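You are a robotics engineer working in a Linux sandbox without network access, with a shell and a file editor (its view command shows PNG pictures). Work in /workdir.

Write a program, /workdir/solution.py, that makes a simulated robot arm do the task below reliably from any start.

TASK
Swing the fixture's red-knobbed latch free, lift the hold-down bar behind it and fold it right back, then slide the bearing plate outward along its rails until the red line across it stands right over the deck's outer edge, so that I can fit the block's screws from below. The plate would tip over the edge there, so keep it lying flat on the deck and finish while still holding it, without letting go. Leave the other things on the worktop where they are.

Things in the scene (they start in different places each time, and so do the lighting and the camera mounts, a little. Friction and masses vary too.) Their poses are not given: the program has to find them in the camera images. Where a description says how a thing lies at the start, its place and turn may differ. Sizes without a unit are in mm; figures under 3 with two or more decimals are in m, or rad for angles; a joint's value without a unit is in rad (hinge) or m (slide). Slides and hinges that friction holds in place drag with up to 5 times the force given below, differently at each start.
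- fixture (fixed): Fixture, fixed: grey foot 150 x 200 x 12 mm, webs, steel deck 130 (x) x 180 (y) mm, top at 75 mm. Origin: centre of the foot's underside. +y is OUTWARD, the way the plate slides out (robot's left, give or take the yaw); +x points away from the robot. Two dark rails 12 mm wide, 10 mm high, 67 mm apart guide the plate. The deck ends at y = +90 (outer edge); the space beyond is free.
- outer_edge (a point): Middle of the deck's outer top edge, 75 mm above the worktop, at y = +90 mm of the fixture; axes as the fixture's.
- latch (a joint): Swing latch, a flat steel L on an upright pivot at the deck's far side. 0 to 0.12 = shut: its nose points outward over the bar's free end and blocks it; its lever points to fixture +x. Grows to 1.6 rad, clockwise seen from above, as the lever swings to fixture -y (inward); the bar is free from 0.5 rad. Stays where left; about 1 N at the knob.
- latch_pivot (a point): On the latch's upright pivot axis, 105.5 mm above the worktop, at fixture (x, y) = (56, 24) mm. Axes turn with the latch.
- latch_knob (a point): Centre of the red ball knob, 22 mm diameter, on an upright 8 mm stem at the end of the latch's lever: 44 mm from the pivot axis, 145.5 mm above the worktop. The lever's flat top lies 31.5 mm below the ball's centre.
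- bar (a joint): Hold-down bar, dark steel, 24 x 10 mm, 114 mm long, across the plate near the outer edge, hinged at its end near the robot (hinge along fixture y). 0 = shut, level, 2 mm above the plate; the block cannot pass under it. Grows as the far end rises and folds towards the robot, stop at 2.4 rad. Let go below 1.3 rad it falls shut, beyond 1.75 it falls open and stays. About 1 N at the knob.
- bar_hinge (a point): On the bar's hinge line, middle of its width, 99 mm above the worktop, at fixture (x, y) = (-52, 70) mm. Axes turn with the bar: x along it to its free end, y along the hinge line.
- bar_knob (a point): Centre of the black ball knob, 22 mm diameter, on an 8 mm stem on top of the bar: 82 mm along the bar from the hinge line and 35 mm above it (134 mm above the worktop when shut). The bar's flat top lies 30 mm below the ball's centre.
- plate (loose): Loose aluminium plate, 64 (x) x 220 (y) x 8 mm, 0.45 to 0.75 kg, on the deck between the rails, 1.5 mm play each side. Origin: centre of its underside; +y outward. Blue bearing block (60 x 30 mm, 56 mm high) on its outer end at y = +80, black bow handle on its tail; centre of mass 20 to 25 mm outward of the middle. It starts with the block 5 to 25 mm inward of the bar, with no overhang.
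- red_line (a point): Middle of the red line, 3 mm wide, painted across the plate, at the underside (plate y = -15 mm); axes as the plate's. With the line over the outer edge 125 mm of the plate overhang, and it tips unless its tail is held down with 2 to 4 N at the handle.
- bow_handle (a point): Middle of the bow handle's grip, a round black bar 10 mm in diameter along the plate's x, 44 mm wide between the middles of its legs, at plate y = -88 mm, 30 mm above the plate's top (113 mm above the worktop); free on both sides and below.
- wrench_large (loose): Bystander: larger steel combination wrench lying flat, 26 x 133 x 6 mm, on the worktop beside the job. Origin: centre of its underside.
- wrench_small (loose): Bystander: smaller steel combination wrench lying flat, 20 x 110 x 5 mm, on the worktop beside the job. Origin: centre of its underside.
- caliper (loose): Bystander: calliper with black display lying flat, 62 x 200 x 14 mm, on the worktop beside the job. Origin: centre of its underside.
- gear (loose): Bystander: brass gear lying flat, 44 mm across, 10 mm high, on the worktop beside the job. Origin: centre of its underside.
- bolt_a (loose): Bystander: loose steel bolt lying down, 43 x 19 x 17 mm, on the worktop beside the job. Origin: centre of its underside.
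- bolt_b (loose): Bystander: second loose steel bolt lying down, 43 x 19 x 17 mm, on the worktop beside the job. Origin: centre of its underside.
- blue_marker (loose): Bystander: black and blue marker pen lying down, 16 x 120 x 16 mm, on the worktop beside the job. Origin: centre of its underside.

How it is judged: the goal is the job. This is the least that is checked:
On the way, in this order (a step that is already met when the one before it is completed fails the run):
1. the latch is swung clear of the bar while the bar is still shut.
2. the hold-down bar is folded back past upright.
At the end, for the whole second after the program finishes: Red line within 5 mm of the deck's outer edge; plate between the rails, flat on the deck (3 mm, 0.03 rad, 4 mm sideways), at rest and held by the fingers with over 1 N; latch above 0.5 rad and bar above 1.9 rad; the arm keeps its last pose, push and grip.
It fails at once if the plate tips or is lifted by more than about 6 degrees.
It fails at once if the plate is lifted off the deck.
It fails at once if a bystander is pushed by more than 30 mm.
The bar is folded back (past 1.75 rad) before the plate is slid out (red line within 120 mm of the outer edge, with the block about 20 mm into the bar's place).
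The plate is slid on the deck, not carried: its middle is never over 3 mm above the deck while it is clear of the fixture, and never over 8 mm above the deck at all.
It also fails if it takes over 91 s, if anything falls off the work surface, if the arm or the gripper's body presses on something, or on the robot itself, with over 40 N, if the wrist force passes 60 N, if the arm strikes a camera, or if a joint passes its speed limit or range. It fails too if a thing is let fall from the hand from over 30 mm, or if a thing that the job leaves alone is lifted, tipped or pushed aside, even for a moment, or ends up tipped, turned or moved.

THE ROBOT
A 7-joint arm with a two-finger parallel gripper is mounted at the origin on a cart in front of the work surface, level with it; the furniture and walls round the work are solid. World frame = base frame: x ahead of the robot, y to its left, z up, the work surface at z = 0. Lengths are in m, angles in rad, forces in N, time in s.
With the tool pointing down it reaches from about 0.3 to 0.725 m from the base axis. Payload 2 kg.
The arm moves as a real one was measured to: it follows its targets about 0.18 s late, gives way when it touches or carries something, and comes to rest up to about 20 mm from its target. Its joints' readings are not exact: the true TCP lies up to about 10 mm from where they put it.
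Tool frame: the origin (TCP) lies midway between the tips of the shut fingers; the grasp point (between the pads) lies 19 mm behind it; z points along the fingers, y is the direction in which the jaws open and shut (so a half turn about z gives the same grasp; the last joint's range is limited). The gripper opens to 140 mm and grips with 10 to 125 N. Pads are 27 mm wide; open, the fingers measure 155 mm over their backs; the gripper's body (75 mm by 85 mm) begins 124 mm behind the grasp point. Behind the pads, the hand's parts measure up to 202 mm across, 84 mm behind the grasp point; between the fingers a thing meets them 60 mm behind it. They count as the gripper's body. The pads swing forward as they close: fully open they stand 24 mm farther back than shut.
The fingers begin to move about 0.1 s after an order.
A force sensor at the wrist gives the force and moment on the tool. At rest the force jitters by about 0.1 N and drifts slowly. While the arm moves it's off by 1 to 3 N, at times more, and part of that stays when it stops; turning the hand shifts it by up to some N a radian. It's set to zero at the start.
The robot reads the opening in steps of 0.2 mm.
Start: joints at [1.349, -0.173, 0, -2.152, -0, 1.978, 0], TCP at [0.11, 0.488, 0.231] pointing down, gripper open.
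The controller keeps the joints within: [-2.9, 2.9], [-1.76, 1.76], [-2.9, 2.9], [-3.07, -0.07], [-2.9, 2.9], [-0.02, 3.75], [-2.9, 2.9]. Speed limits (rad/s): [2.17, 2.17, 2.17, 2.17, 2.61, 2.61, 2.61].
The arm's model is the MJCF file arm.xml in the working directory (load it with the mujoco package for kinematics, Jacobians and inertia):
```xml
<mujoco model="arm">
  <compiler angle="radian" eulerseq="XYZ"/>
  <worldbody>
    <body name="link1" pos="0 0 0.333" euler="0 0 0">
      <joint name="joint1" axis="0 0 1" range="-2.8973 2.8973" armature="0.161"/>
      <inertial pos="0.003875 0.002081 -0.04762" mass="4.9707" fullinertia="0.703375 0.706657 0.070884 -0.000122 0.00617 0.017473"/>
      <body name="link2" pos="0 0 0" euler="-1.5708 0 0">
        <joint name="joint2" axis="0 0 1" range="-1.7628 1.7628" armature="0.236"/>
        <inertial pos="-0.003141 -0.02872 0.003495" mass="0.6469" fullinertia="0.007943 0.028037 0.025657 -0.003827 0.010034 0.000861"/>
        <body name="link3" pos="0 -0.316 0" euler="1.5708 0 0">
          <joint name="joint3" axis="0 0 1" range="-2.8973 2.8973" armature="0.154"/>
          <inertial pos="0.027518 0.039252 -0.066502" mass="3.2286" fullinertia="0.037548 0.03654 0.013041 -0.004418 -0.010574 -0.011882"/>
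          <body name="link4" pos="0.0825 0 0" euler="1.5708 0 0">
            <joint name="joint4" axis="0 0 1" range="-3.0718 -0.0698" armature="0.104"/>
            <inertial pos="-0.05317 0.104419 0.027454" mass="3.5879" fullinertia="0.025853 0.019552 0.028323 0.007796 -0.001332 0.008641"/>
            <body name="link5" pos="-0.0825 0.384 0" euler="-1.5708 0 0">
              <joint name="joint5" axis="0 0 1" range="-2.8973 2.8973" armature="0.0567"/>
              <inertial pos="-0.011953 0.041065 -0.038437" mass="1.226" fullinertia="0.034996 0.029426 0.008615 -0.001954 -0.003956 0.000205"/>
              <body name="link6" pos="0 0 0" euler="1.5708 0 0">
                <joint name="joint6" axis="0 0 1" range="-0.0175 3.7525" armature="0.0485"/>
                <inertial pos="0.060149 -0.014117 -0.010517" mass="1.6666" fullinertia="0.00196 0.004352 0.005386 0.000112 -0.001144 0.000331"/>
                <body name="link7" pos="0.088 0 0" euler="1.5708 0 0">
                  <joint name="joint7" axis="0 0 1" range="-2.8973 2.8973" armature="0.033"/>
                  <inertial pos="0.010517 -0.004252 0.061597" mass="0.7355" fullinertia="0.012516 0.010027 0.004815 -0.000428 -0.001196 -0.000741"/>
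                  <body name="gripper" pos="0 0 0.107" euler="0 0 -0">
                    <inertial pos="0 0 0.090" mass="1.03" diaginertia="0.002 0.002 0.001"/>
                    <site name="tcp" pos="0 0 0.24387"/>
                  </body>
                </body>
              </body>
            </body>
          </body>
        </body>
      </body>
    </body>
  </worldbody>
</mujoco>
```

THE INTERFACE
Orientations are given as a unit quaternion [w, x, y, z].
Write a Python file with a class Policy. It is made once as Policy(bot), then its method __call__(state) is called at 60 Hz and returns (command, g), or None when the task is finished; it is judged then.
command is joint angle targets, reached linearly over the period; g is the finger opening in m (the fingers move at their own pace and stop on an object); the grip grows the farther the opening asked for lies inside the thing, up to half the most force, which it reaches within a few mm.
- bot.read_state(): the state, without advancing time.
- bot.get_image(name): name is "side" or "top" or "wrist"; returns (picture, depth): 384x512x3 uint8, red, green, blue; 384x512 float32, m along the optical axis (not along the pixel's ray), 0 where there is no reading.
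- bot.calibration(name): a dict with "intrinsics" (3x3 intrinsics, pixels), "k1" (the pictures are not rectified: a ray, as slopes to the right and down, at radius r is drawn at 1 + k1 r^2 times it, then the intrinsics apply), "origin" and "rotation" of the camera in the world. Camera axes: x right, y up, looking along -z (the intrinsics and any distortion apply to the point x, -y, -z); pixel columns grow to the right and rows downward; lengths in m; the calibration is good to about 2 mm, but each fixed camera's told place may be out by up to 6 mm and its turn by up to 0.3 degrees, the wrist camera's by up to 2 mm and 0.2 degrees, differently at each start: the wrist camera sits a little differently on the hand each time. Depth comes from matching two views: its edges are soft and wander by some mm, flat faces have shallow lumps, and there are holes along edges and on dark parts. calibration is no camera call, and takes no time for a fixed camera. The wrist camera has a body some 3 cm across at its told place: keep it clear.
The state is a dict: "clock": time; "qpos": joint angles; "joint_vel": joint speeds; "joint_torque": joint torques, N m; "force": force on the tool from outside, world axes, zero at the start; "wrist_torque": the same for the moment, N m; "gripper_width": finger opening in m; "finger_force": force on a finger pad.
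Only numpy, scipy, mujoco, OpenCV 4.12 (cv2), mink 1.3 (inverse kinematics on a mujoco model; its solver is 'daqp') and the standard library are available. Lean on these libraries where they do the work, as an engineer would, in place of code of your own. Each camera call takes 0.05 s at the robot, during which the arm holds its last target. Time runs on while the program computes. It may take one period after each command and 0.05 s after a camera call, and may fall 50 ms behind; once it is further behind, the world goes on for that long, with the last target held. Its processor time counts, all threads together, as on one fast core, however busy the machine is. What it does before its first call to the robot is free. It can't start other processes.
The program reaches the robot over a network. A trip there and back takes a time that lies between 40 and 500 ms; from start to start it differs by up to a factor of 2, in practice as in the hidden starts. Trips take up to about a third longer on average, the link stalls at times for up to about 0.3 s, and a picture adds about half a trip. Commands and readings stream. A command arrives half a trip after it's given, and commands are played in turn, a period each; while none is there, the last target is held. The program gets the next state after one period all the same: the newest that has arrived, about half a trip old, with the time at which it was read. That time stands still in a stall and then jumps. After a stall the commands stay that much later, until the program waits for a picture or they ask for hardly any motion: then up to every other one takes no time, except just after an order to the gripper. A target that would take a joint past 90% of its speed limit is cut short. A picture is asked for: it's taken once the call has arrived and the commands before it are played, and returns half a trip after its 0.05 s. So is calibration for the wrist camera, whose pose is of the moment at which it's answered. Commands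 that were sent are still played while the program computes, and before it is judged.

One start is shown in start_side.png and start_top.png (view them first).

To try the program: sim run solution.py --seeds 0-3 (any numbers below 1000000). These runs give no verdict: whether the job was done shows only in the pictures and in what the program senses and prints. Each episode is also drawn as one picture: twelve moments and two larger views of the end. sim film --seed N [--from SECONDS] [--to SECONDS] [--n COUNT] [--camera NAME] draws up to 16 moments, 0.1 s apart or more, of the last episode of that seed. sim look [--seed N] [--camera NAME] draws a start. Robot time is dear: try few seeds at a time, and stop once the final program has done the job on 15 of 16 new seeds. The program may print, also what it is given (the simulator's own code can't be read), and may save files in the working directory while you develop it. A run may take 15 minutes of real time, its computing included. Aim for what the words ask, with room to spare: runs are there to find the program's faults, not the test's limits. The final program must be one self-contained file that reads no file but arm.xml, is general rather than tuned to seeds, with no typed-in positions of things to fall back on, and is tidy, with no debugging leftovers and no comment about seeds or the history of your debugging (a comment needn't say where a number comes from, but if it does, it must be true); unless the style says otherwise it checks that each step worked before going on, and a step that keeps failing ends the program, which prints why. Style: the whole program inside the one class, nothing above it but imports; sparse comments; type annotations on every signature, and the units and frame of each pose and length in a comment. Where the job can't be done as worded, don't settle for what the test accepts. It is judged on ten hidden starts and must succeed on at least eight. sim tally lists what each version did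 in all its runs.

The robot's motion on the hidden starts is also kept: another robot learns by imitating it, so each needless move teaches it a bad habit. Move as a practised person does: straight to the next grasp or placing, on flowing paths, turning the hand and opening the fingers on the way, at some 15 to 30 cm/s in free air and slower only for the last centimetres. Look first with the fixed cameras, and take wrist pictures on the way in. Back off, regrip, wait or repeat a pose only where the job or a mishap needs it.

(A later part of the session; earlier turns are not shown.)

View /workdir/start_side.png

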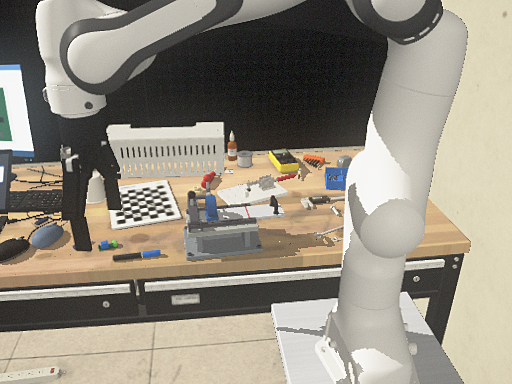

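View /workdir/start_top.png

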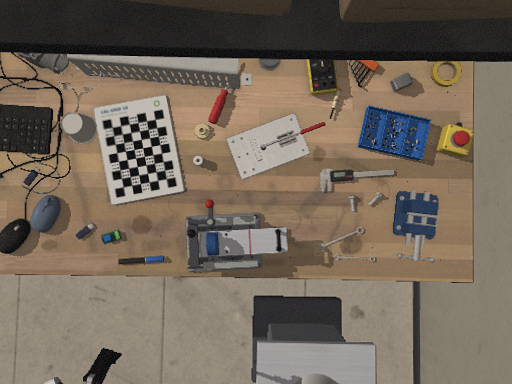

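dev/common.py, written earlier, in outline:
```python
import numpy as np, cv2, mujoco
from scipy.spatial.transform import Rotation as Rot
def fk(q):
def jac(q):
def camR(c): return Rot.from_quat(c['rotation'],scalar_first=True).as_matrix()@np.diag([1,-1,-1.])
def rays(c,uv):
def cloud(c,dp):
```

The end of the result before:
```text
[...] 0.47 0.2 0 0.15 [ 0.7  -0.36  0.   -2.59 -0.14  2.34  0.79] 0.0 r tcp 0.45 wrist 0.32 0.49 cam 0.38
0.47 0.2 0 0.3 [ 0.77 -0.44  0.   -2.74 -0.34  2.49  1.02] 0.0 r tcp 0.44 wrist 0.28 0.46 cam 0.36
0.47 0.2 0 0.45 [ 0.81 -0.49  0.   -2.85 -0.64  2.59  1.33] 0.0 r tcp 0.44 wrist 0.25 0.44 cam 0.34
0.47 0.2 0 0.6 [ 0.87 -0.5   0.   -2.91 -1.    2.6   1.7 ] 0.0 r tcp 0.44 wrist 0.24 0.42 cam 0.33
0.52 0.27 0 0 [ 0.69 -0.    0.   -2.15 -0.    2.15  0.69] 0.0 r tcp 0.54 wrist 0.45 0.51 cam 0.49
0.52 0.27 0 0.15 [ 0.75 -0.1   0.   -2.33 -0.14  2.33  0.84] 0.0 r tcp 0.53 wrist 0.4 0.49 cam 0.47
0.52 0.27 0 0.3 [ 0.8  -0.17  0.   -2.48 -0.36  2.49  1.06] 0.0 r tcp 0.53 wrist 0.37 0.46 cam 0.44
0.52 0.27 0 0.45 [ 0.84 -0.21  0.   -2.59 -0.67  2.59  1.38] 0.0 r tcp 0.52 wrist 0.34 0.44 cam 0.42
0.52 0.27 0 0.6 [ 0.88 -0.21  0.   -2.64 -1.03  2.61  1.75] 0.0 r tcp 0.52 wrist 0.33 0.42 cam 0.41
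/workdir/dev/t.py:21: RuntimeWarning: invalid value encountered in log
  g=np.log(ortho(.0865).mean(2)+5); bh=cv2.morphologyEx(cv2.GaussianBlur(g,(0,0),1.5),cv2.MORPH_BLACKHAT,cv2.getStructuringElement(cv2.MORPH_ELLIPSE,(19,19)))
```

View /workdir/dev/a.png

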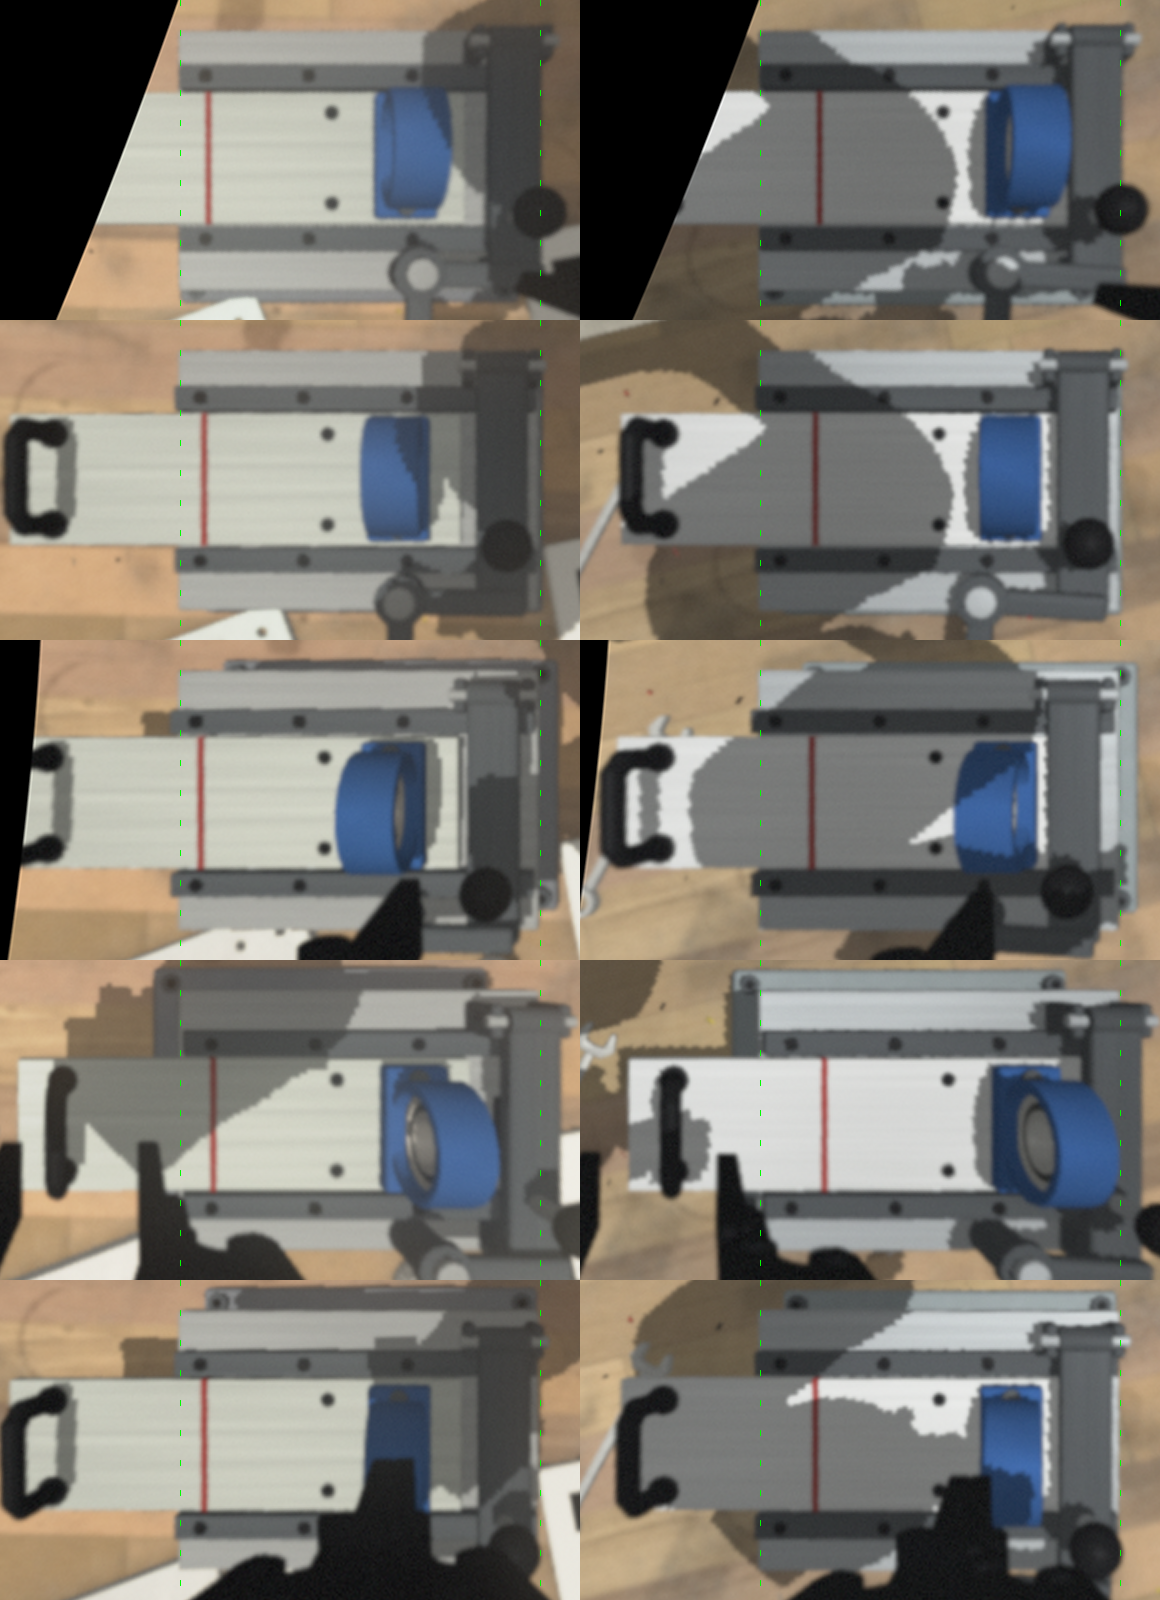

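```bash
cd /workdir; cat > solution.py <<'E'
from collections import deque
from collections.abc import Callable, Iterator
from typing import Any

import cv2
import mink
import mujoco
import numpy as np
from scipy.interpolate import BSpline
from scipy.optimize import least_squares
from scipy.spatial.transform import Rotation, Slerp


class Policy:
    """Swings the latch, folds the bar back and slides the plate out, holding its tail down.

    Units are m, rad, N and s. "World" is the base frame as the joint readings give it.
    A pose is the TCP's (position, rotation) in the world. The steps are generators that
    yield once per control period and raise RuntimeError when a check fails.
    """

    DT = 1 / 60
    TRIES = 3

    # Fixture frame, m.
    EDGE_Y = 0.090
    PLATE_TOP = 0.083
    SCREW_TOP = 0.0865
    SCREWS = np.array([(x, y) for x in (-0.0395, 0.0395) for y in (-0.075, -0.025, 0.025, 0.075)])
    LATCH_AXIS = np.array([0.056, 0.024, 0.1455])  # at the knob's height
    BAR_HINGE = np.array([-0.052, 0.070, 0.099])
    HANDLE_Z = 0.113
    # Lengths on the parts, m.
    LATCH_ARM = 0.044
    BAR_ARM = np.array([0.082, 0.0, 0.035])  # hinge to knob, bar frame
    LINE_TO_HANDLE = 0.073
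    KNOB, HANDLE = 0.022, 0.010  # diameters
    PINCH = 0.013  # a gripped thing's centre lies this far behind the TCP
    CLEARANCE = 0.022  # opening beyond a thing's diameter
    PIXEL = 0.0005  # of a plan view
    PLAN_CORNER = np.array([-0.08, -0.13])  # a plan view's first pixel, fixture (x, y)
    LINE_TOLERANCE = 0.002

    # Angles, rad. The hand's turn is about fixture z; at 0 the jaws lie along fixture y.
    LATCH_GOAL = 1.15
    BAR_TURN = 1.05  # keeps both fingers clear of the bearing block
    HOLD_DOWN = 11.0  # N

    # The arm's give and joint friction, fitted to free-air moves.
    JOINT_STIFFNESS = np.diag([40.0, 30, 50, 25, 35, 25, 10])  # N m/rad
    FLANGE_STIFFNESS = np.diag([390.0, 390, 390, 14, 14, 14])  # N/m, N m/rad
    FRICTION = 0.9 * np.array([0.76, 1.2, 0.63, 0.95, 0.65, 0.84, 0.46])  # N m
    BIAS = np.array([-0.12, -1.45, -0.1, 0.72, 0.13, 0.06, 0.0])  # N m
    ARM_LAG = 0.22

    def __init__(self, bot: Any) -> None:
        self.bot = bot
        self.model = mujoco.MjModel.from_xml_path("arm.xml")
        self.planned = mink.Configuration(self.model)
        self.sensed = mink.Configuration(self.model)
        self.tcp_task = mink.FrameTask("tcp", "site", position_cost=1.0, orientation_cost=0.5)
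        self.posture = mink.PostureTask(self.model, cost=[1e-3, 1e-3, 0.02, 1e-3, 1e-3, 1e-3, 1e-3])
        self.limits = [mink.ConfigurationLimit(self.model)]

        self.sense(bot.read_state())
        self.planned.update(self.state["qpos"])
        self.posture.set_target(self.state["qpos"])
        self.goal = self.tcp  # pose wanted
        self.opening = self.state["gripper_width"]
        self.trim = np.zeros(3)  # added to the goal's position, world, m
        self.trimming = False
        self.push = np.zeros(3)  # force to exert, world, N
        self.force_zero = np.zeros(3)
        self.slip = np.zeros(7)  # each joint's direction of travel, -1 to 1
        self.torque = np.zeros(7)  # fed forward, N m
        self.trail = deque([self.goal[0]] * 60, maxlen=60)  # recent goal positions, newest first

        self.origin, self.axes = np.zeros(3), Rotation.identity()  # fixture in the world
        self.latch, self.bar = 0.0, 0.0  # rad
        self.line_y = 0.0  # red line, fixture frame, m

        started = self.state["clock"]
        self.wrist = bot.calibration("wrist")
        self.lag = self.ARM_LAG + np.clip(bot.read_state()["clock"] - started, 0.05, 0.3)
        to_tool = self.tcp[1].inv()
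        self.mount = (to_tool.apply(self.wrist["origin"] - self.tcp[0]),  # tool frame, m
                      to_tool * self.optical_axes(self.wrist))
        self.script = self.run()

    def __call__(self, state: dict) -> tuple[np.ndarray, float] | None:
        self.sense(state)
        try:
            next(self.script)
        except StopIteration:
            return None
        except RuntimeError as error:
            print(f"Stopped: {error}")
            return None
        return self.joint_targets(), self.opening

    # The job

    def run(self) -> Iterator[None]:
        self.find_fixture()
        self.opening = self.KNOB + self.CLEARANCE
        yield from self.travel([], self.hand([0.07, 0.05, 0.23], self.BAR_TURN + self.LATCH_GOAL), 0.32)
        yield from self.attempt(self.swing_latch)
        yield from self.attempt(self.fold_bar)
        yield from self.attempt(self.take_handle)
        yield from self.slide_plate()
        print(f"Done: the red line is {1000 * (self.line_y - self.EDGE_Y):+.1f} mm from the edge.")

    def attempt(self, step: Callable[[], Iterator[None]]) -> Iterator[None]:
        """Runs a step; after a mishap lets go, rises, looks again and repeats it."""
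        for remaining in reversed(range(self.TRIES)):
            try:
                yield from step()
                return
            except RuntimeError as error:
                if not remaining:
                    raise RuntimeError(f"{step.__name__} failed {self.TRIES} times: {error}") from None
                print(f"Repeating {step.__name__}: {error}")
            yield from self.back_off()

    def back_off(self) -> Iterator[None]:
        self.goal, self.trim, self.push = self.tcp, np.zeros(3), np.zeros(3)
        yield from self.release(self.KNOB)
        x, y, _ = self.to_fixture(self.tcp[0])
        yield from self.travel([[x, y, 0.23]], self.hand([0.03, 0.04, 0.24], self.BAR_TURN), 0.2, np.inf)
        yield from self.look()

    def swing_latch(self) -> Iterator[None]:
        def pose(angle: float) -> tuple[np.ndarray, Rotation]:
            knob = self.LATCH_AXIS + self.LATCH_ARM * np.array([np.cos(angle), -np.sin(angle), 0])
            return self.hand(knob, self.BAR_TURN + self.LATCH_GOAL - angle)

        yield from self.look()
        start = self.latch
        yield from self.travel([self.above(pose(start), 0.19)], pose(start), 0.18)
        yield from self.grip(self.KNOB, 0.004)
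        yield from self.follow(lambda u: pose(start + u * (self.LATCH_GOAL - start)), 1.1, 25)
        yield from self.wait(0.15)
        self.check_grip(self.KNOB)
        yield from self.wait_for(lambda: self.latch_angle(self.pinch_point()) > 0.85, 1.0,
                                 "the latch did not swing clear")
        yield from self.release(self.KNOB)

    def fold_bar(self) -> Iterator[None]:
        """Pinches the knob lightly, so that it can turn between the pads."""
        # The hand leans back, as far as the elbow allows, to stay clear of the bar's free end.
        lean = next((a for a in np.arange(0.5, 0, -0.05) if self.in_reach(self.bar_pose(1.85 + a, a))), 0.0)
        end = 1.85 + lean

        def pose(u: float) -> tuple[np.ndarray, Rotation]:
            return self.bar_pose(u * end, lean * np.clip((u - 0.35) / 0.65, 0, 1) ** 1.5)

        yield from self.travel([self.above(self.goal, 0.185), self.above(pose(0), 0.185)], pose(0), 0.2)
        yield from self.grip(self.KNOB, 0.002)
        yield from self.follow(pose, 2.1, 25)
        yield from self.wait(0.15)
        self.check_grip(self.KNOB)
        rise = np.arctan2(self.BAR_ARM[2], self.BAR_ARM[0])
        yield from self.wait_for(lambda: self.bar_angle(self.pinch_point()) - rise > end - 0.07, 1.0,
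                                 "the bar did not fold back")
        yield from self.release(self.KNOB)

    def bar_pose(self, angle: float, lean: float) -> tuple[np.ndarray, Rotation]:
        knob = self.BAR_HINGE + Rotation.from_euler("y", -angle).apply(self.BAR_ARM)
        return self.hand(knob, self.BAR_TURN * max(0.0, 1 - angle / 1.4) ** 1.5, lean)

    def take_handle(self) -> Iterator[None]:
        rise = self.above(self.goal, 0.215)
        hover = self.hand([0, self.line_y - self.LINE_TO_HANDLE, 0.19])
        yield from self.travel([rise, 0.75 * rise + 0.25 * self.above(hover, 0.225)], hover, 0.3)
        yield from self.look()
        if self.latch < 0.6 or self.bar < 1.95:
            raise RuntimeError(f"the way is not clear: latch at {self.latch:.2f}, bar at {self.bar:.2f} rad")
        self.opening = self.HANDLE + self.CLEARANCE
        pose = self.hand([0, self.line_y - self.LINE_TO_HANDLE, self.HANDLE_Z])
        yield from self.travel([self.above(pose, 0.15)], pose, 0.16)
        yield from self.grip(self.HANDLE, 0.006)

    def slide_plate(self) -> Iterator[None]:
        """Never lets go, since the plate would tip."""
        handle_y = self.line_y - self.LINE_TO_HANDLE
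        for _ in range(self.TRIES + 1):
            yield from self.slide(handle_y, self.EDGE_Y - self.line_y)
            yield from self.look()
            self.check_grip(self.HANDLE)
            if self.felt()[2] < 0.6 * self.HOLD_DOWN:
                raise RuntimeError("the plate's tail is not held down")
            if abs(self.line_y - self.EDGE_Y) < self.LINE_TOLERANCE:
                return
            handle_y = self.line_y - self.LINE_TO_HANDLE
        raise RuntimeError(f"the red line stays {1000 * (self.line_y - self.EDGE_Y):+.1f} mm from the edge")

    def slide(self, handle_y: float, distance: float) -> Iterator[None]:
        """Moves the gripped handle from fixture y = handle_y on by distance, m."""
        outward = self.axes.apply([0, 1, 0])
        start, (position, rotation) = self.tcp[0], self.goal
        position = position + outward * (outward @ (start - position))
        self.trim -= outward * (outward @ self.trim)
        self.trail.extend([position] * self.trail.maxlen)
        duration = 0.5 + 14 * abs(distance)
        _, drive, press = self.axes.inv().apply(self.push)
        press_error, load, direction = 0.0, 0.0, np.sign(distance)
        for time in np.arange(0, duration + 4, self.DT):
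            self.guard(35)
            self.check_grip(self.HANDLE)
            moved = outward @ (self.tcp[0] - start)
            if direction * (distance - moved) < 0.0008:
                break
            u = self.ease(min(1.0, time / duration))
            self.goal = position + outward * distance * u, rotation
            # The tail overhangs at first: pressing it before it is over the deck would tip the plate.
            wanted = np.interp(handle_y + moved, [-0.1, -0.04], [1.0, self.HOLD_DOWN])
            press_error += self.DT * 0.8 * (wanted - self.felt()[2])
            press_error = np.clip(press_error, -5, 5)
            press = -wanted - press_error
            load += 2.5 * self.DT * (-self.felt()[1] - load)
            drive += self.DT * 500 * (outward @ self.tracking_error())
            self.push = self.axes.apply([0, np.clip(drive + 0.6 * load, -25, 25), press])
            yield
        else:
            raise RuntimeError("the plate is stuck")
        self.push = self.axes.apply([0, 0.5 * (drive + 0.6 * load), press])

    # Motion

    def hand(self, point: Any, turn: float = 0.0, lean: float = 0.0) -> tuple[np.ndarray, Rotation]:
        """The pose that pinches a point (fixture frame, m), leaning towards fixture -x by lean."""
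        rotation = self.axes * Rotation.from_euler("YZX", [-lean, turn, np.pi])
        return self.origin + self.axes.apply(point) + rotation.apply([0, 0, self.PINCH]), rotation

    def above(self, pose: tuple[np.ndarray, Rotation], height: float) -> np.ndarray:
        """The point at a height (m) over a pose, fixture frame."""
        return np.append(self.to_fixture(pose[0])[:2], height)

    def to_fixture(self, points: np.ndarray) -> np.ndarray:
        return self.axes.inv().apply(points - self.origin)

    def pinch_point(self) -> np.ndarray:
        """Centre of the gripped thing, fixture frame, m."""
        return self.to_fixture(self.tcp[0] - self.tcp[1].apply([0, 0, self.PINCH]))

    @staticmethod
    def ease(u: float) -> float:
        return (1 - np.cos(np.pi * u)) / 2

    def travel(self, corners: list, pose: tuple[np.ndarray, Rotation], speed: float,
               force_limit: float = 15.0) -> Iterator[None]:
        """Goes to a pose, rounding the corners (TCP, fixture frame, m), at a peak speed in m/s."""
        points = [self.goal[0], *(self.origin + self.axes.apply(c) for c in corners), pose[0]]
        degree = min(2, len(points) - 1)
        knots = np.pad(np.linspace(0, 1, len(points) - degree + 1), degree, mode="edge")
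        curve = BSpline(knots, np.array(points), degree)
        samples = np.linspace(0, 1, 200)
        length = np.append(0, np.cumsum(np.linalg.norm(np.diff(curve(samples), axis=0), axis=1)))
        turn = Slerp([0, 1], Rotation.concatenate([self.goal[1], pose[1]]))
        angle = (pose[1] * self.goal[1].inv()).magnitude()
        duration = np.pi / 2 * max(length[-1] / speed, angle / 1.2, 0.3)
        self.trimming = True
        yield from self.follow(lambda u: (curve(np.interp(u * length[-1], length, samples)), turn(u)),
                               duration, force_limit)

    def follow(self, path: Callable[[float], tuple[np.ndarray, Rotation]], duration: float,
               force_limit: float) -> Iterator[None]:
        for u in np.linspace(0, 1, round(duration / self.DT) + 1)[1:]:
            self.guard(force_limit)
            self.goal = path(self.ease(u))
            yield

    def wait(self, duration: float) -> Iterator[None]:
        for _ in range(round(duration / self.DT)):
            yield

    def wait_for(self, condition: Callable[[], bool], timeout: float, failure: str) -> Iterator[None]:
        for _ in self.wait(timeout + self.lag):
            if condition():
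                return
            yield
        raise RuntimeError(failure)

    def grip(self, width: float, squeeze: float) -> Iterator[None]:
        """Closes on a thing of a width, asking for squeeze less (m), as the hand arrives."""
        def arrived() -> bool:
            self.guard(15)
            return np.linalg.norm(self.tcp[0] - self.goal[0]) < 0.004

        yield from self.wait_for(arrived, 1.5, "the hand did not reach the grasp")
        self.opening = width - squeeze
        yield from self.wait(0.15)
        self.trimming = False
        self.force_zero = self.state["force"]
        yield from self.wait_for(lambda: self.state["finger_force"] > 4, 1.0, "the fingers closed on nothing")
        self.check_grip(width)

    def release(self, width: float) -> Iterator[None]:
        self.opening = width + self.CLEARANCE
        yield from self.wait(0.15)

    def check_grip(self, width: float) -> None:
        if self.state["finger_force"] < 1 or abs(self.state["gripper_width"] - width) > 0.005:
            raise RuntimeError(f"bad grip: {1000 * self.state['gripper_width']:.1f} mm, "
                               f"{self.state['finger_force']:.1f} N")

    def felt(self) -> np.ndarray:
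        """Force on the tool since the last grasp began, fixture axes, N."""
        return self.axes.inv().apply(self.state["force"] - self.force_zero)

    def guard(self, limit: float) -> None:
        if np.linalg.norm(self.felt()) > limit:
            raise RuntimeError(f"the hand met more than {limit:.0f} N")

    # Arm control

    def sense(self, state: dict) -> None:
        self.state = state
        self.sensed.update(state["qpos"])
        site = self.sensed.data.site("tcp")
        self.tcp = site.xpos.copy(), Rotation.from_matrix(site.xmat.reshape(3, 3))

    def step_ik(self, arm: mink.Configuration, position: np.ndarray, rotation: Rotation) -> None:
        self.tcp_task.set_target(mink.SE3(np.append(rotation.as_quat(scalar_first=True), position)))
        velocity = mink.solve_ik(arm, [self.tcp_task, self.posture], self.DT, "daqp", 1e-4, limits=self.limits)
        arm.integrate_inplace(velocity, self.DT)

    def in_reach(self, pose: tuple[np.ndarray, Rotation]) -> bool:
        """Whether a pose leaves the elbow some room to its limit."""
        arm = mink.Configuration(self.model, self.planned.q)
        for _ in range(6):
            self.step_ik(arm, *pose)
        return arm.q[3] > self.model.jnt_range[3, 0] + 0.13

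    def tracking_error(self) -> np.ndarray:
        """From the TCP to the nearest of the goals it should be at by now, world, m."""
        due = round(self.lag / self.DT)
        errors = np.array(self.trail)[due - 5:due + 6] - self.tcp[0]
        return errors[np.linalg.norm(errors, axis=1).argmin()]

    def joint_targets(self) -> np.ndarray:
        """Leads the planned joints by the arm's give under its friction and the wanted push."""
        self.trail.appendleft(self.goal[0])
        if self.trimming:
            self.trim = np.clip(self.trim + 1.5 * self.DT * self.tracking_error().clip(-0.004, 0.004), -0.01, 0.01)
        before = self.planned.q
        self.step_ik(self.planned, self.goal[0] + self.trim, self.goal[1])
        self.slip = np.clip(self.slip + (self.planned.q - before) / 0.0015, -1, 1)

        tcp, flange = np.zeros((3, 7)), np.zeros((6, 7))
        mujoco.mj_jacSite(self.model, self.planned.data, tcp, None, self.model.site("tcp").id)
        mujoco.mj_jacBody(self.model, self.planned.data, flange[:3], flange[3:], self.model.body("gripper").id)
        self.torque += 0.25 * (self.BIAS + self.FRICTION * self.slip + tcp.T @ self.push - self.torque)
        stiffness = self.JOINT_STIFFNESS + flange.T @ self.FLANGE_STIFFNESS @ flange
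        return self.planned.q + np.linalg.solve(stiffness, self.torque)

    # Vision

    @staticmethod
    def optical_axes(camera: dict) -> Rotation:
        """A camera's axes in the world, with x right, y down and z ahead."""
        return Rotation.from_quat(camera["rotation"], scalar_first=True) * Rotation.from_euler("x", np.pi)

    @staticmethod
    def cloud(camera: dict, eye: tuple[np.ndarray, Rotation], picture: np.ndarray, depth: np.ndarray,
              stride: int) -> tuple[np.ndarray, np.ndarray]:
        """Points (world, m) and their colours, seen by a camera at eye (world, optical axes)."""
        rows, columns = stride * np.array(np.nonzero(depth[::stride, ::stride]))
        slopes = cv2.undistortPoints(np.column_stack([columns, rows]).astype(float)[:, None],
                                     camera["intrinsics"], np.array([camera["k1"], 0, 0, 0]))[:, 0]
        points = np.column_stack([slopes, np.ones(len(slopes))]) * depth[rows, columns, None]
        return eye[0] + eye[1].apply(points), picture[rows, columns]

    @staticmethod
    def redness(colours: np.ndarray) -> np.ndarray:
        colours = colours.astype(np.float32) + 5
        return np.log(colours[..., 0] / colours[..., 1:].max(axis=-1))

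    def find_fixture(self) -> None:
        """Rough place of the fixture: matches its relief to the top camera's height map."""
        cell, half = 0.004, 45  # m, cells
        grid = np.arange(0.15, 0.9, cell), np.arange(-0.5, 0.7, cell)  # the arm's reach, world, m
        boxes = [(0, 0, 0.065, 0.09, 0.078), (0, -0.052, 0.032, 0.11, 0.083), (0, 0.07, 0.06, 0.012, 0.104),
                 (0, 0.028, 0.03, 0.015, 0.13), (0.1, 0.022, 0.011, 0.011, 0.14)]  # centre, half size, top; m
        gx, gy = np.mgrid[-half:half + 1, -half:half + 1] * cell
        camera = self.bot.calibration("top")
        for _ in range(self.TRIES):
            points, _ = self.cloud(camera, (camera["origin"], self.optical_axes(camera)),
                                   *self.bot.get_image("top"), 1)
            total = np.histogram2d(*points.T[:2], grid, weights=points[:, 2].clip(0, 0.15))[0]
            heights = (total / np.histogram2d(*points.T[:2], grid)[0].clip(1)).astype(np.float32)
            matches = []
            for yaw in np.arange(-0.7, 0.7, 0.025):
                x, y = np.cos(yaw) * gx + np.sin(yaw) * gy, np.cos(yaw) * gy - np.sin(yaw) * gx
                relief = np.zeros(x.shape, np.float32)
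                for cx, cy, hx, hy, top in boxes:
                    relief[(abs(x - cx) < hx) & (abs(y - cy) < hy)] = top
                _, score, _, (j, i) = cv2.minMaxLoc(cv2.matchTemplate(heights, relief, cv2.TM_CCOEFF_NORMED))
                matches.append((score, grid[0][i + half] + cell / 2, grid[1][j + half] + cell / 2, yaw))
            score, x, y, yaw = max(matches)
            if score > 0.75:
                self.origin, self.axes = np.array([x, y, 0]), Rotation.from_euler("z", yaw)
                return
        raise RuntimeError("the top camera does not show the fixture")

    def look(self) -> Iterator[None]:
        """Measures the fixture's pose, the latch, the bar and the red line with the wrist camera."""
        self.trimming = False
        yield from self.wait(0.25)
        for remaining in reversed(range(self.TRIES)):
            picture, depth = self.bot.get_image("wrist")
            self.sense(self.bot.read_state())
            try:
                self.measure(picture, depth)
                return
            except RuntimeError:
                if not remaining:
                    raise

    def measure(self, picture: np.ndarray, depth: np.ndarray) -> None:
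        eye = self.tcp[0] + self.tcp[1].apply(self.mount[0]), self.tcp[1] * self.mount[1]
        points, colours = self.cloud(self.wrist, eye, picture, depth, 2)
        self.fit_worktop(self.to_fixture(points))
        self.fit_screws(self.plan_view(picture, eye, self.SCREW_TOP))
        self.line_y = self.find_line(self.plan_view(picture, eye, self.PLATE_TOP))

        points = self.to_fixture(points)
        offset = points - self.LATCH_AXIS
        knob = ((abs(np.hypot(*offset.T[:2]) - self.LATCH_ARM) < 0.014) & (abs(offset[:, 2]) < 0.016)
                & (self.redness(colours) > 0.4))
        offset = points - self.BAR_HINGE
        bar = (abs(offset[:, 1]) < 0.013) & (abs(np.hypot(*offset.T[::2]) - 0.05) < 0.02) & (offset[:, 2] > -0.003)
        self.latch = np.mean(self.latch_angle(points[knob])) if knob.sum() > 10 else np.nan
        self.bar = np.median(self.bar_angle(points[bar])) if bar.sum() > 10 else np.nan

    def latch_angle(self, points: np.ndarray) -> np.ndarray:
        """Clockwise angle of points (fixture frame, m) about the latch's pivot."""
        x, y, _ = (points - self.LATCH_AXIS).T
        return np.arctan2(-y, x)

    def bar_angle(self, points: np.ndarray) -> np.ndarray:
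        """Angle of points (fixture frame, m) about the bar's hinge."""
        x, _, z = (points - self.BAR_HINGE).T
        return np.arctan2(z, x)

    def fit_worktop(self, points: np.ndarray) -> None:
        """Sets the fixture's height and tilt from the worktop round it (points: fixture frame, m)."""
        flat = points[(abs(points[:, 2]) < 0.025) & (np.hypot(*points.T[:2]) < 0.3)][::8]
        if len(flat) < 100:
            raise RuntimeError("the wrist camera does not show the worktop")
        slope_x, slope_y, height = least_squares(lambda p: flat[:, :2] @ p[:2] + p[2] - flat[:, 2],
                                                 [0, 0, np.median(flat[:, 2])], loss="cauchy", f_scale=0.001).x
        self.origin = self.origin + self.axes.apply([0, 0, height])
        self.axes = self.axes * Rotation.from_rotvec([slope_y, -slope_x, 0])

    def plan_view(self, picture: np.ndarray, eye: tuple[np.ndarray, Rotation], height: float) -> np.ndarray:
        """The picture laid on the fixture's plane z = height (m): rows along x, columns along y."""
        corner = self.origin + self.axes.apply([*self.PLAN_CORNER, height]) - eye[0]
        steps = self.axes.apply([[0, self.PIXEL, 0], [self.PIXEL, 0, 0]])
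        to_camera = eye[1].inv().apply([*steps, corner]).T
        columns, rows = np.round(-2 * self.PLAN_CORNER[::-1] / self.PIXEL).astype(int)
        maps = cv2.initUndistortRectifyMap(self.wrist["intrinsics"], np.array([self.wrist["k1"], 0, 0, 0]),
                                           np.linalg.inv(to_camera), np.eye(3), (columns, rows), cv2.CV_32FC1)
        return cv2.remap(picture, *maps, cv2.INTER_CUBIC, borderMode=cv2.BORDER_REPLICATE)

    def fit_screws(self, view: np.ndarray) -> None:
        """Sets the fixture's place and yaw from the dark screw heads on its rails."""
        half = 9  # pixels
        head = (np.hypot(*np.mgrid[-half:half + 1, -half:half + 1]) > 0.0028 / self.PIXEL).astype(np.float32)
        head = cv2.GaussianBlur(head, (0, 0), 1.5)
        shade = np.log(view.mean(axis=2, dtype=np.float32) + 5)
        likeness = cv2.matchTemplate(shade, head, cv2.TM_CCOEFF_NORMED)
        contrast = cv2.matchTemplate(shade, head, cv2.TM_CCOEFF) / (head.size * head.var())
        peaks = (likeness == cv2.dilate(likeness, np.ones((9, 9)))) & (likeness > 0.7) & (contrast > 0.12)
        spots = self.PLAN_CORNER + (np.argwhere(peaks) + half) * self.PIXEL  # fixture (x, y), m

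        fits = []
        shifts = (spots[:, None] - self.SCREWS).reshape(-1, 2)
        for shift in shifts[abs(shifts).max(axis=1) < 0.03]:
            gaps = np.linalg.norm((self.SCREWS + shift)[:, None] - spots, axis=2)
            for tolerance in (0.005, 0.002, 0.001):
                seen = gaps.min(axis=1) < tolerance
                if seen.sum() < 3:
                    break
                screws, found = (np.pad(p, ((0, 0), (0, 1))) for p in (self.SCREWS, spots))
                model, matched = screws[seen], found[gaps.argmin(axis=1)[seen]]
                a, b = (p[:, :2] @ [1, 1j] for p in (model, matched))
                turn = Rotation.from_euler("z", np.angle(np.vdot(a - a.mean(), b - b.mean())))
                shift = matched.mean(axis=0) - turn.apply(model.mean(axis=0))
                gaps = np.linalg.norm((turn.apply(screws) + shift)[:, None] - found, axis=2)
            else:
                fits.append((seen.sum(), -np.linalg.norm(shift), shift, turn))
        if not fits:
            raise RuntimeError("the wrist camera does not show the rails' screws")
        _, _, shift, turn = max(fits, key=lambda fit: fit[:2])
        self.origin = self.origin + self.axes.apply(shift)
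        self.axes = self.axes * turn

    def find_line(self, view: np.ndarray) -> float:
        """Fixture y (m) of the red line, in a plan view of the plate's top."""
        x, y = (c + np.arange(n) * self.PIXEL for c, n in zip(self.PLAN_CORNER, view.shape))
        profile = np.median(self.redness(view[abs(x) < 0.024]), axis=0).astype(np.float32)
        ridge = cv2.morphologyEx(profile[None], cv2.MORPH_TOPHAT, np.ones((1, 17)))[0]
        if ridge.max() < 0.25:
            raise RuntimeError("the wrist camera does not show the red line")
        weights = (ridge - ridge.max() / 2).clip(0) * (abs(y - y[ridge.argmax()]) < 0.004)
        return float(np.average(y, weights=weights))
E
cat > dev/tail.py <<'E'

import pickle, time as _t
_P=Policy
class Policy(_P):
    def __init__(self,bot):
        self.log=[];self.pics=[];self.ev=[]
        super().__init__(bot); print('lag',round(self.lag,3))
    def measure(self,p,d):
        self.pics.append((p,d,self.tcp,self.origin,self.axes,self.mount,self.wrist,len(self.log)))
        o=self.origin; a=self.axes
        super().measure(p,d)
        print('look t=%.1f'%self.state['clock'],'shift',(1e3*a.inv().apply(self.origin-o)).round(1),'rot',(a.inv()*self.axes).as_rotvec().round(3),'latch %.2f bar %.2f line %.1f'%(self.latch,self.bar,1e3*self.line_y))
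    def find_fixture(self):
        super().find_fixture(); print('fixture',self.origin.round(3),self.axes.as_rotvec()[2].round(3))
    def __call__(self,s):
        r=super().__call__(s)
        if r is None:
            pickle.dump((self.log,self.pics),open('/workdir/dev/runs/r_%.3f_%.3f.pkl'%tuple(self.pics[0][3][:2]),'wb'))
        else:
            self.log.append(dict(s=s,q=r[0],g=r[1],goal=self.to_fixture(self.goal[0]),tcp=self.to_fixture(self.tcp[0]),err=self.axes.inv().apply(self.tracking_error()),trim=self.trim.copy(),push=self.axes.inv().apply(self.push),felt=self.felt(),rerr=self.axes.inv().apply((self.goal[1]*self.tcp[1].inv()).as_rotvec())))
        return r
E
cat > dev/pl.py <<'E'
import pickle,sys,glob,os
from common import *
f=sys.argv[1] if len(sys.argv)>1 else max(glob.glob('runs/*.pkl'),key=os.path.getmtime)
log,pics=pickle.load(open(f,'rb'))
t=np.maximum.accumulate([l['s']['clock'] for l in log]); A=lambda k:np.array([l[k] for l in log]); S=lambda k:np.array([l['s'][k] for l in log])
plot([('tcp',t[t>3],1e3*A('tcp')[t>3]),('err',t,(1e3*A('err')).clip(-20,20)),('trim',t,1e3*A('trim')),('rerr',t,A('rerr').clip(-.05,.05)),('felt',t,A('felt')),('push',t,A('push')),('torque',t,S('wrist_torque')),('grip',t,np.c_[1e3*S('gripper_width').clip(0,.06),S('finger_force')])],'b.png',H=200)
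cv2.imwrite('a.png',np.hstack([p[0][...,::-1] for p in pics[:4]]))
E
cat > dev/mk.sh <<'E'
cat /workdir/solution.py /workdir/dev/tail.py > /workdir/dev/logged.py
E
mkdir -p dev/runs; cat > dev/t.py <<'E'
import pickle,glob,sys,time
sys.path.insert(0,'/workdir')
from solution import Policy
from common import *
for f in sorted(glob.glob('e1_*.pkl')):
    log,pics,fx=pickle.load(open(f,'rb'))
    for i in range(1,7):
        n,(im,dp),c,s,s2,k=pics[i]
        P=Policy.__new__(Policy); P.wrist=c; P.tcp=(np.zeros(3),Rot.identity()); P.mount=(c['origin'],P.optical_axes(c)); P.origin=np.array([*fx[:2],0]); P.axes=Rot.from_euler('z',fx[2])
        t=time.process_time()
        try: P.measure(im,dp); print(i,P.origin.round(4),P.axes.as_rotvec().round(3),round(P.latch,3),round(P.bar,3),round(P.line_y,4),round(time.process_time()-t,3))
        except RuntimeError as e: print(i,e)
E
cd dev; python t.py
```

```text
1 [0.5267 0.2615 0.0062] [-0.009 -0.016  0.008] 0.037 0.099 -0.0741 0.051
2 [0.5272 0.2599 0.0062] [-0.008 -0.018  0.01 ] -0.002 0.096 -0.0744 0.044
3 [0.527  0.2605 0.0071] [-0.007 -0.018  0.011] -0.119 0.097 0.0226 0.041
4 [0.5273 0.2652 0.0097] [ 0.005 -0.019  0.01 ] -0.032 0.081 -0.0743 0.04
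5 [0.5271 0.2595 0.0046] [-0.01  -0.014  0.014] 0.076 0.091 -0.0736 0.042
6 [0.5274 0.2609 0.0071] [-0.007 -0.019  0.014] nan 0.09 -0.0742 0.043
1 [0.4688 0.196  0.0049] [-0.009 -0.016 -0.25 ] 0.081 0.108 -0.0588 0.044
2 [0.4703 0.1945 0.0051] [-0.011 -0.015 -0.25 ] 0.047 0.101 -0.0591 0.044
3 [0.4709 0.1952 0.0062] [-0.009 -0.017 -0.251] -0.089 0.099 -0.0593 0.045
4 the wrist camera does not show the rails' screws
5 [0.4703 0.1942 0.0037] [-0.012 -0.012 -0.249] 0.11 0.123 -0.0584 0.048
6 [0.4706 0.1957 0.0058] [-0.008 -0.015 -0.249] nan 0.098 -0.059 0.047
```

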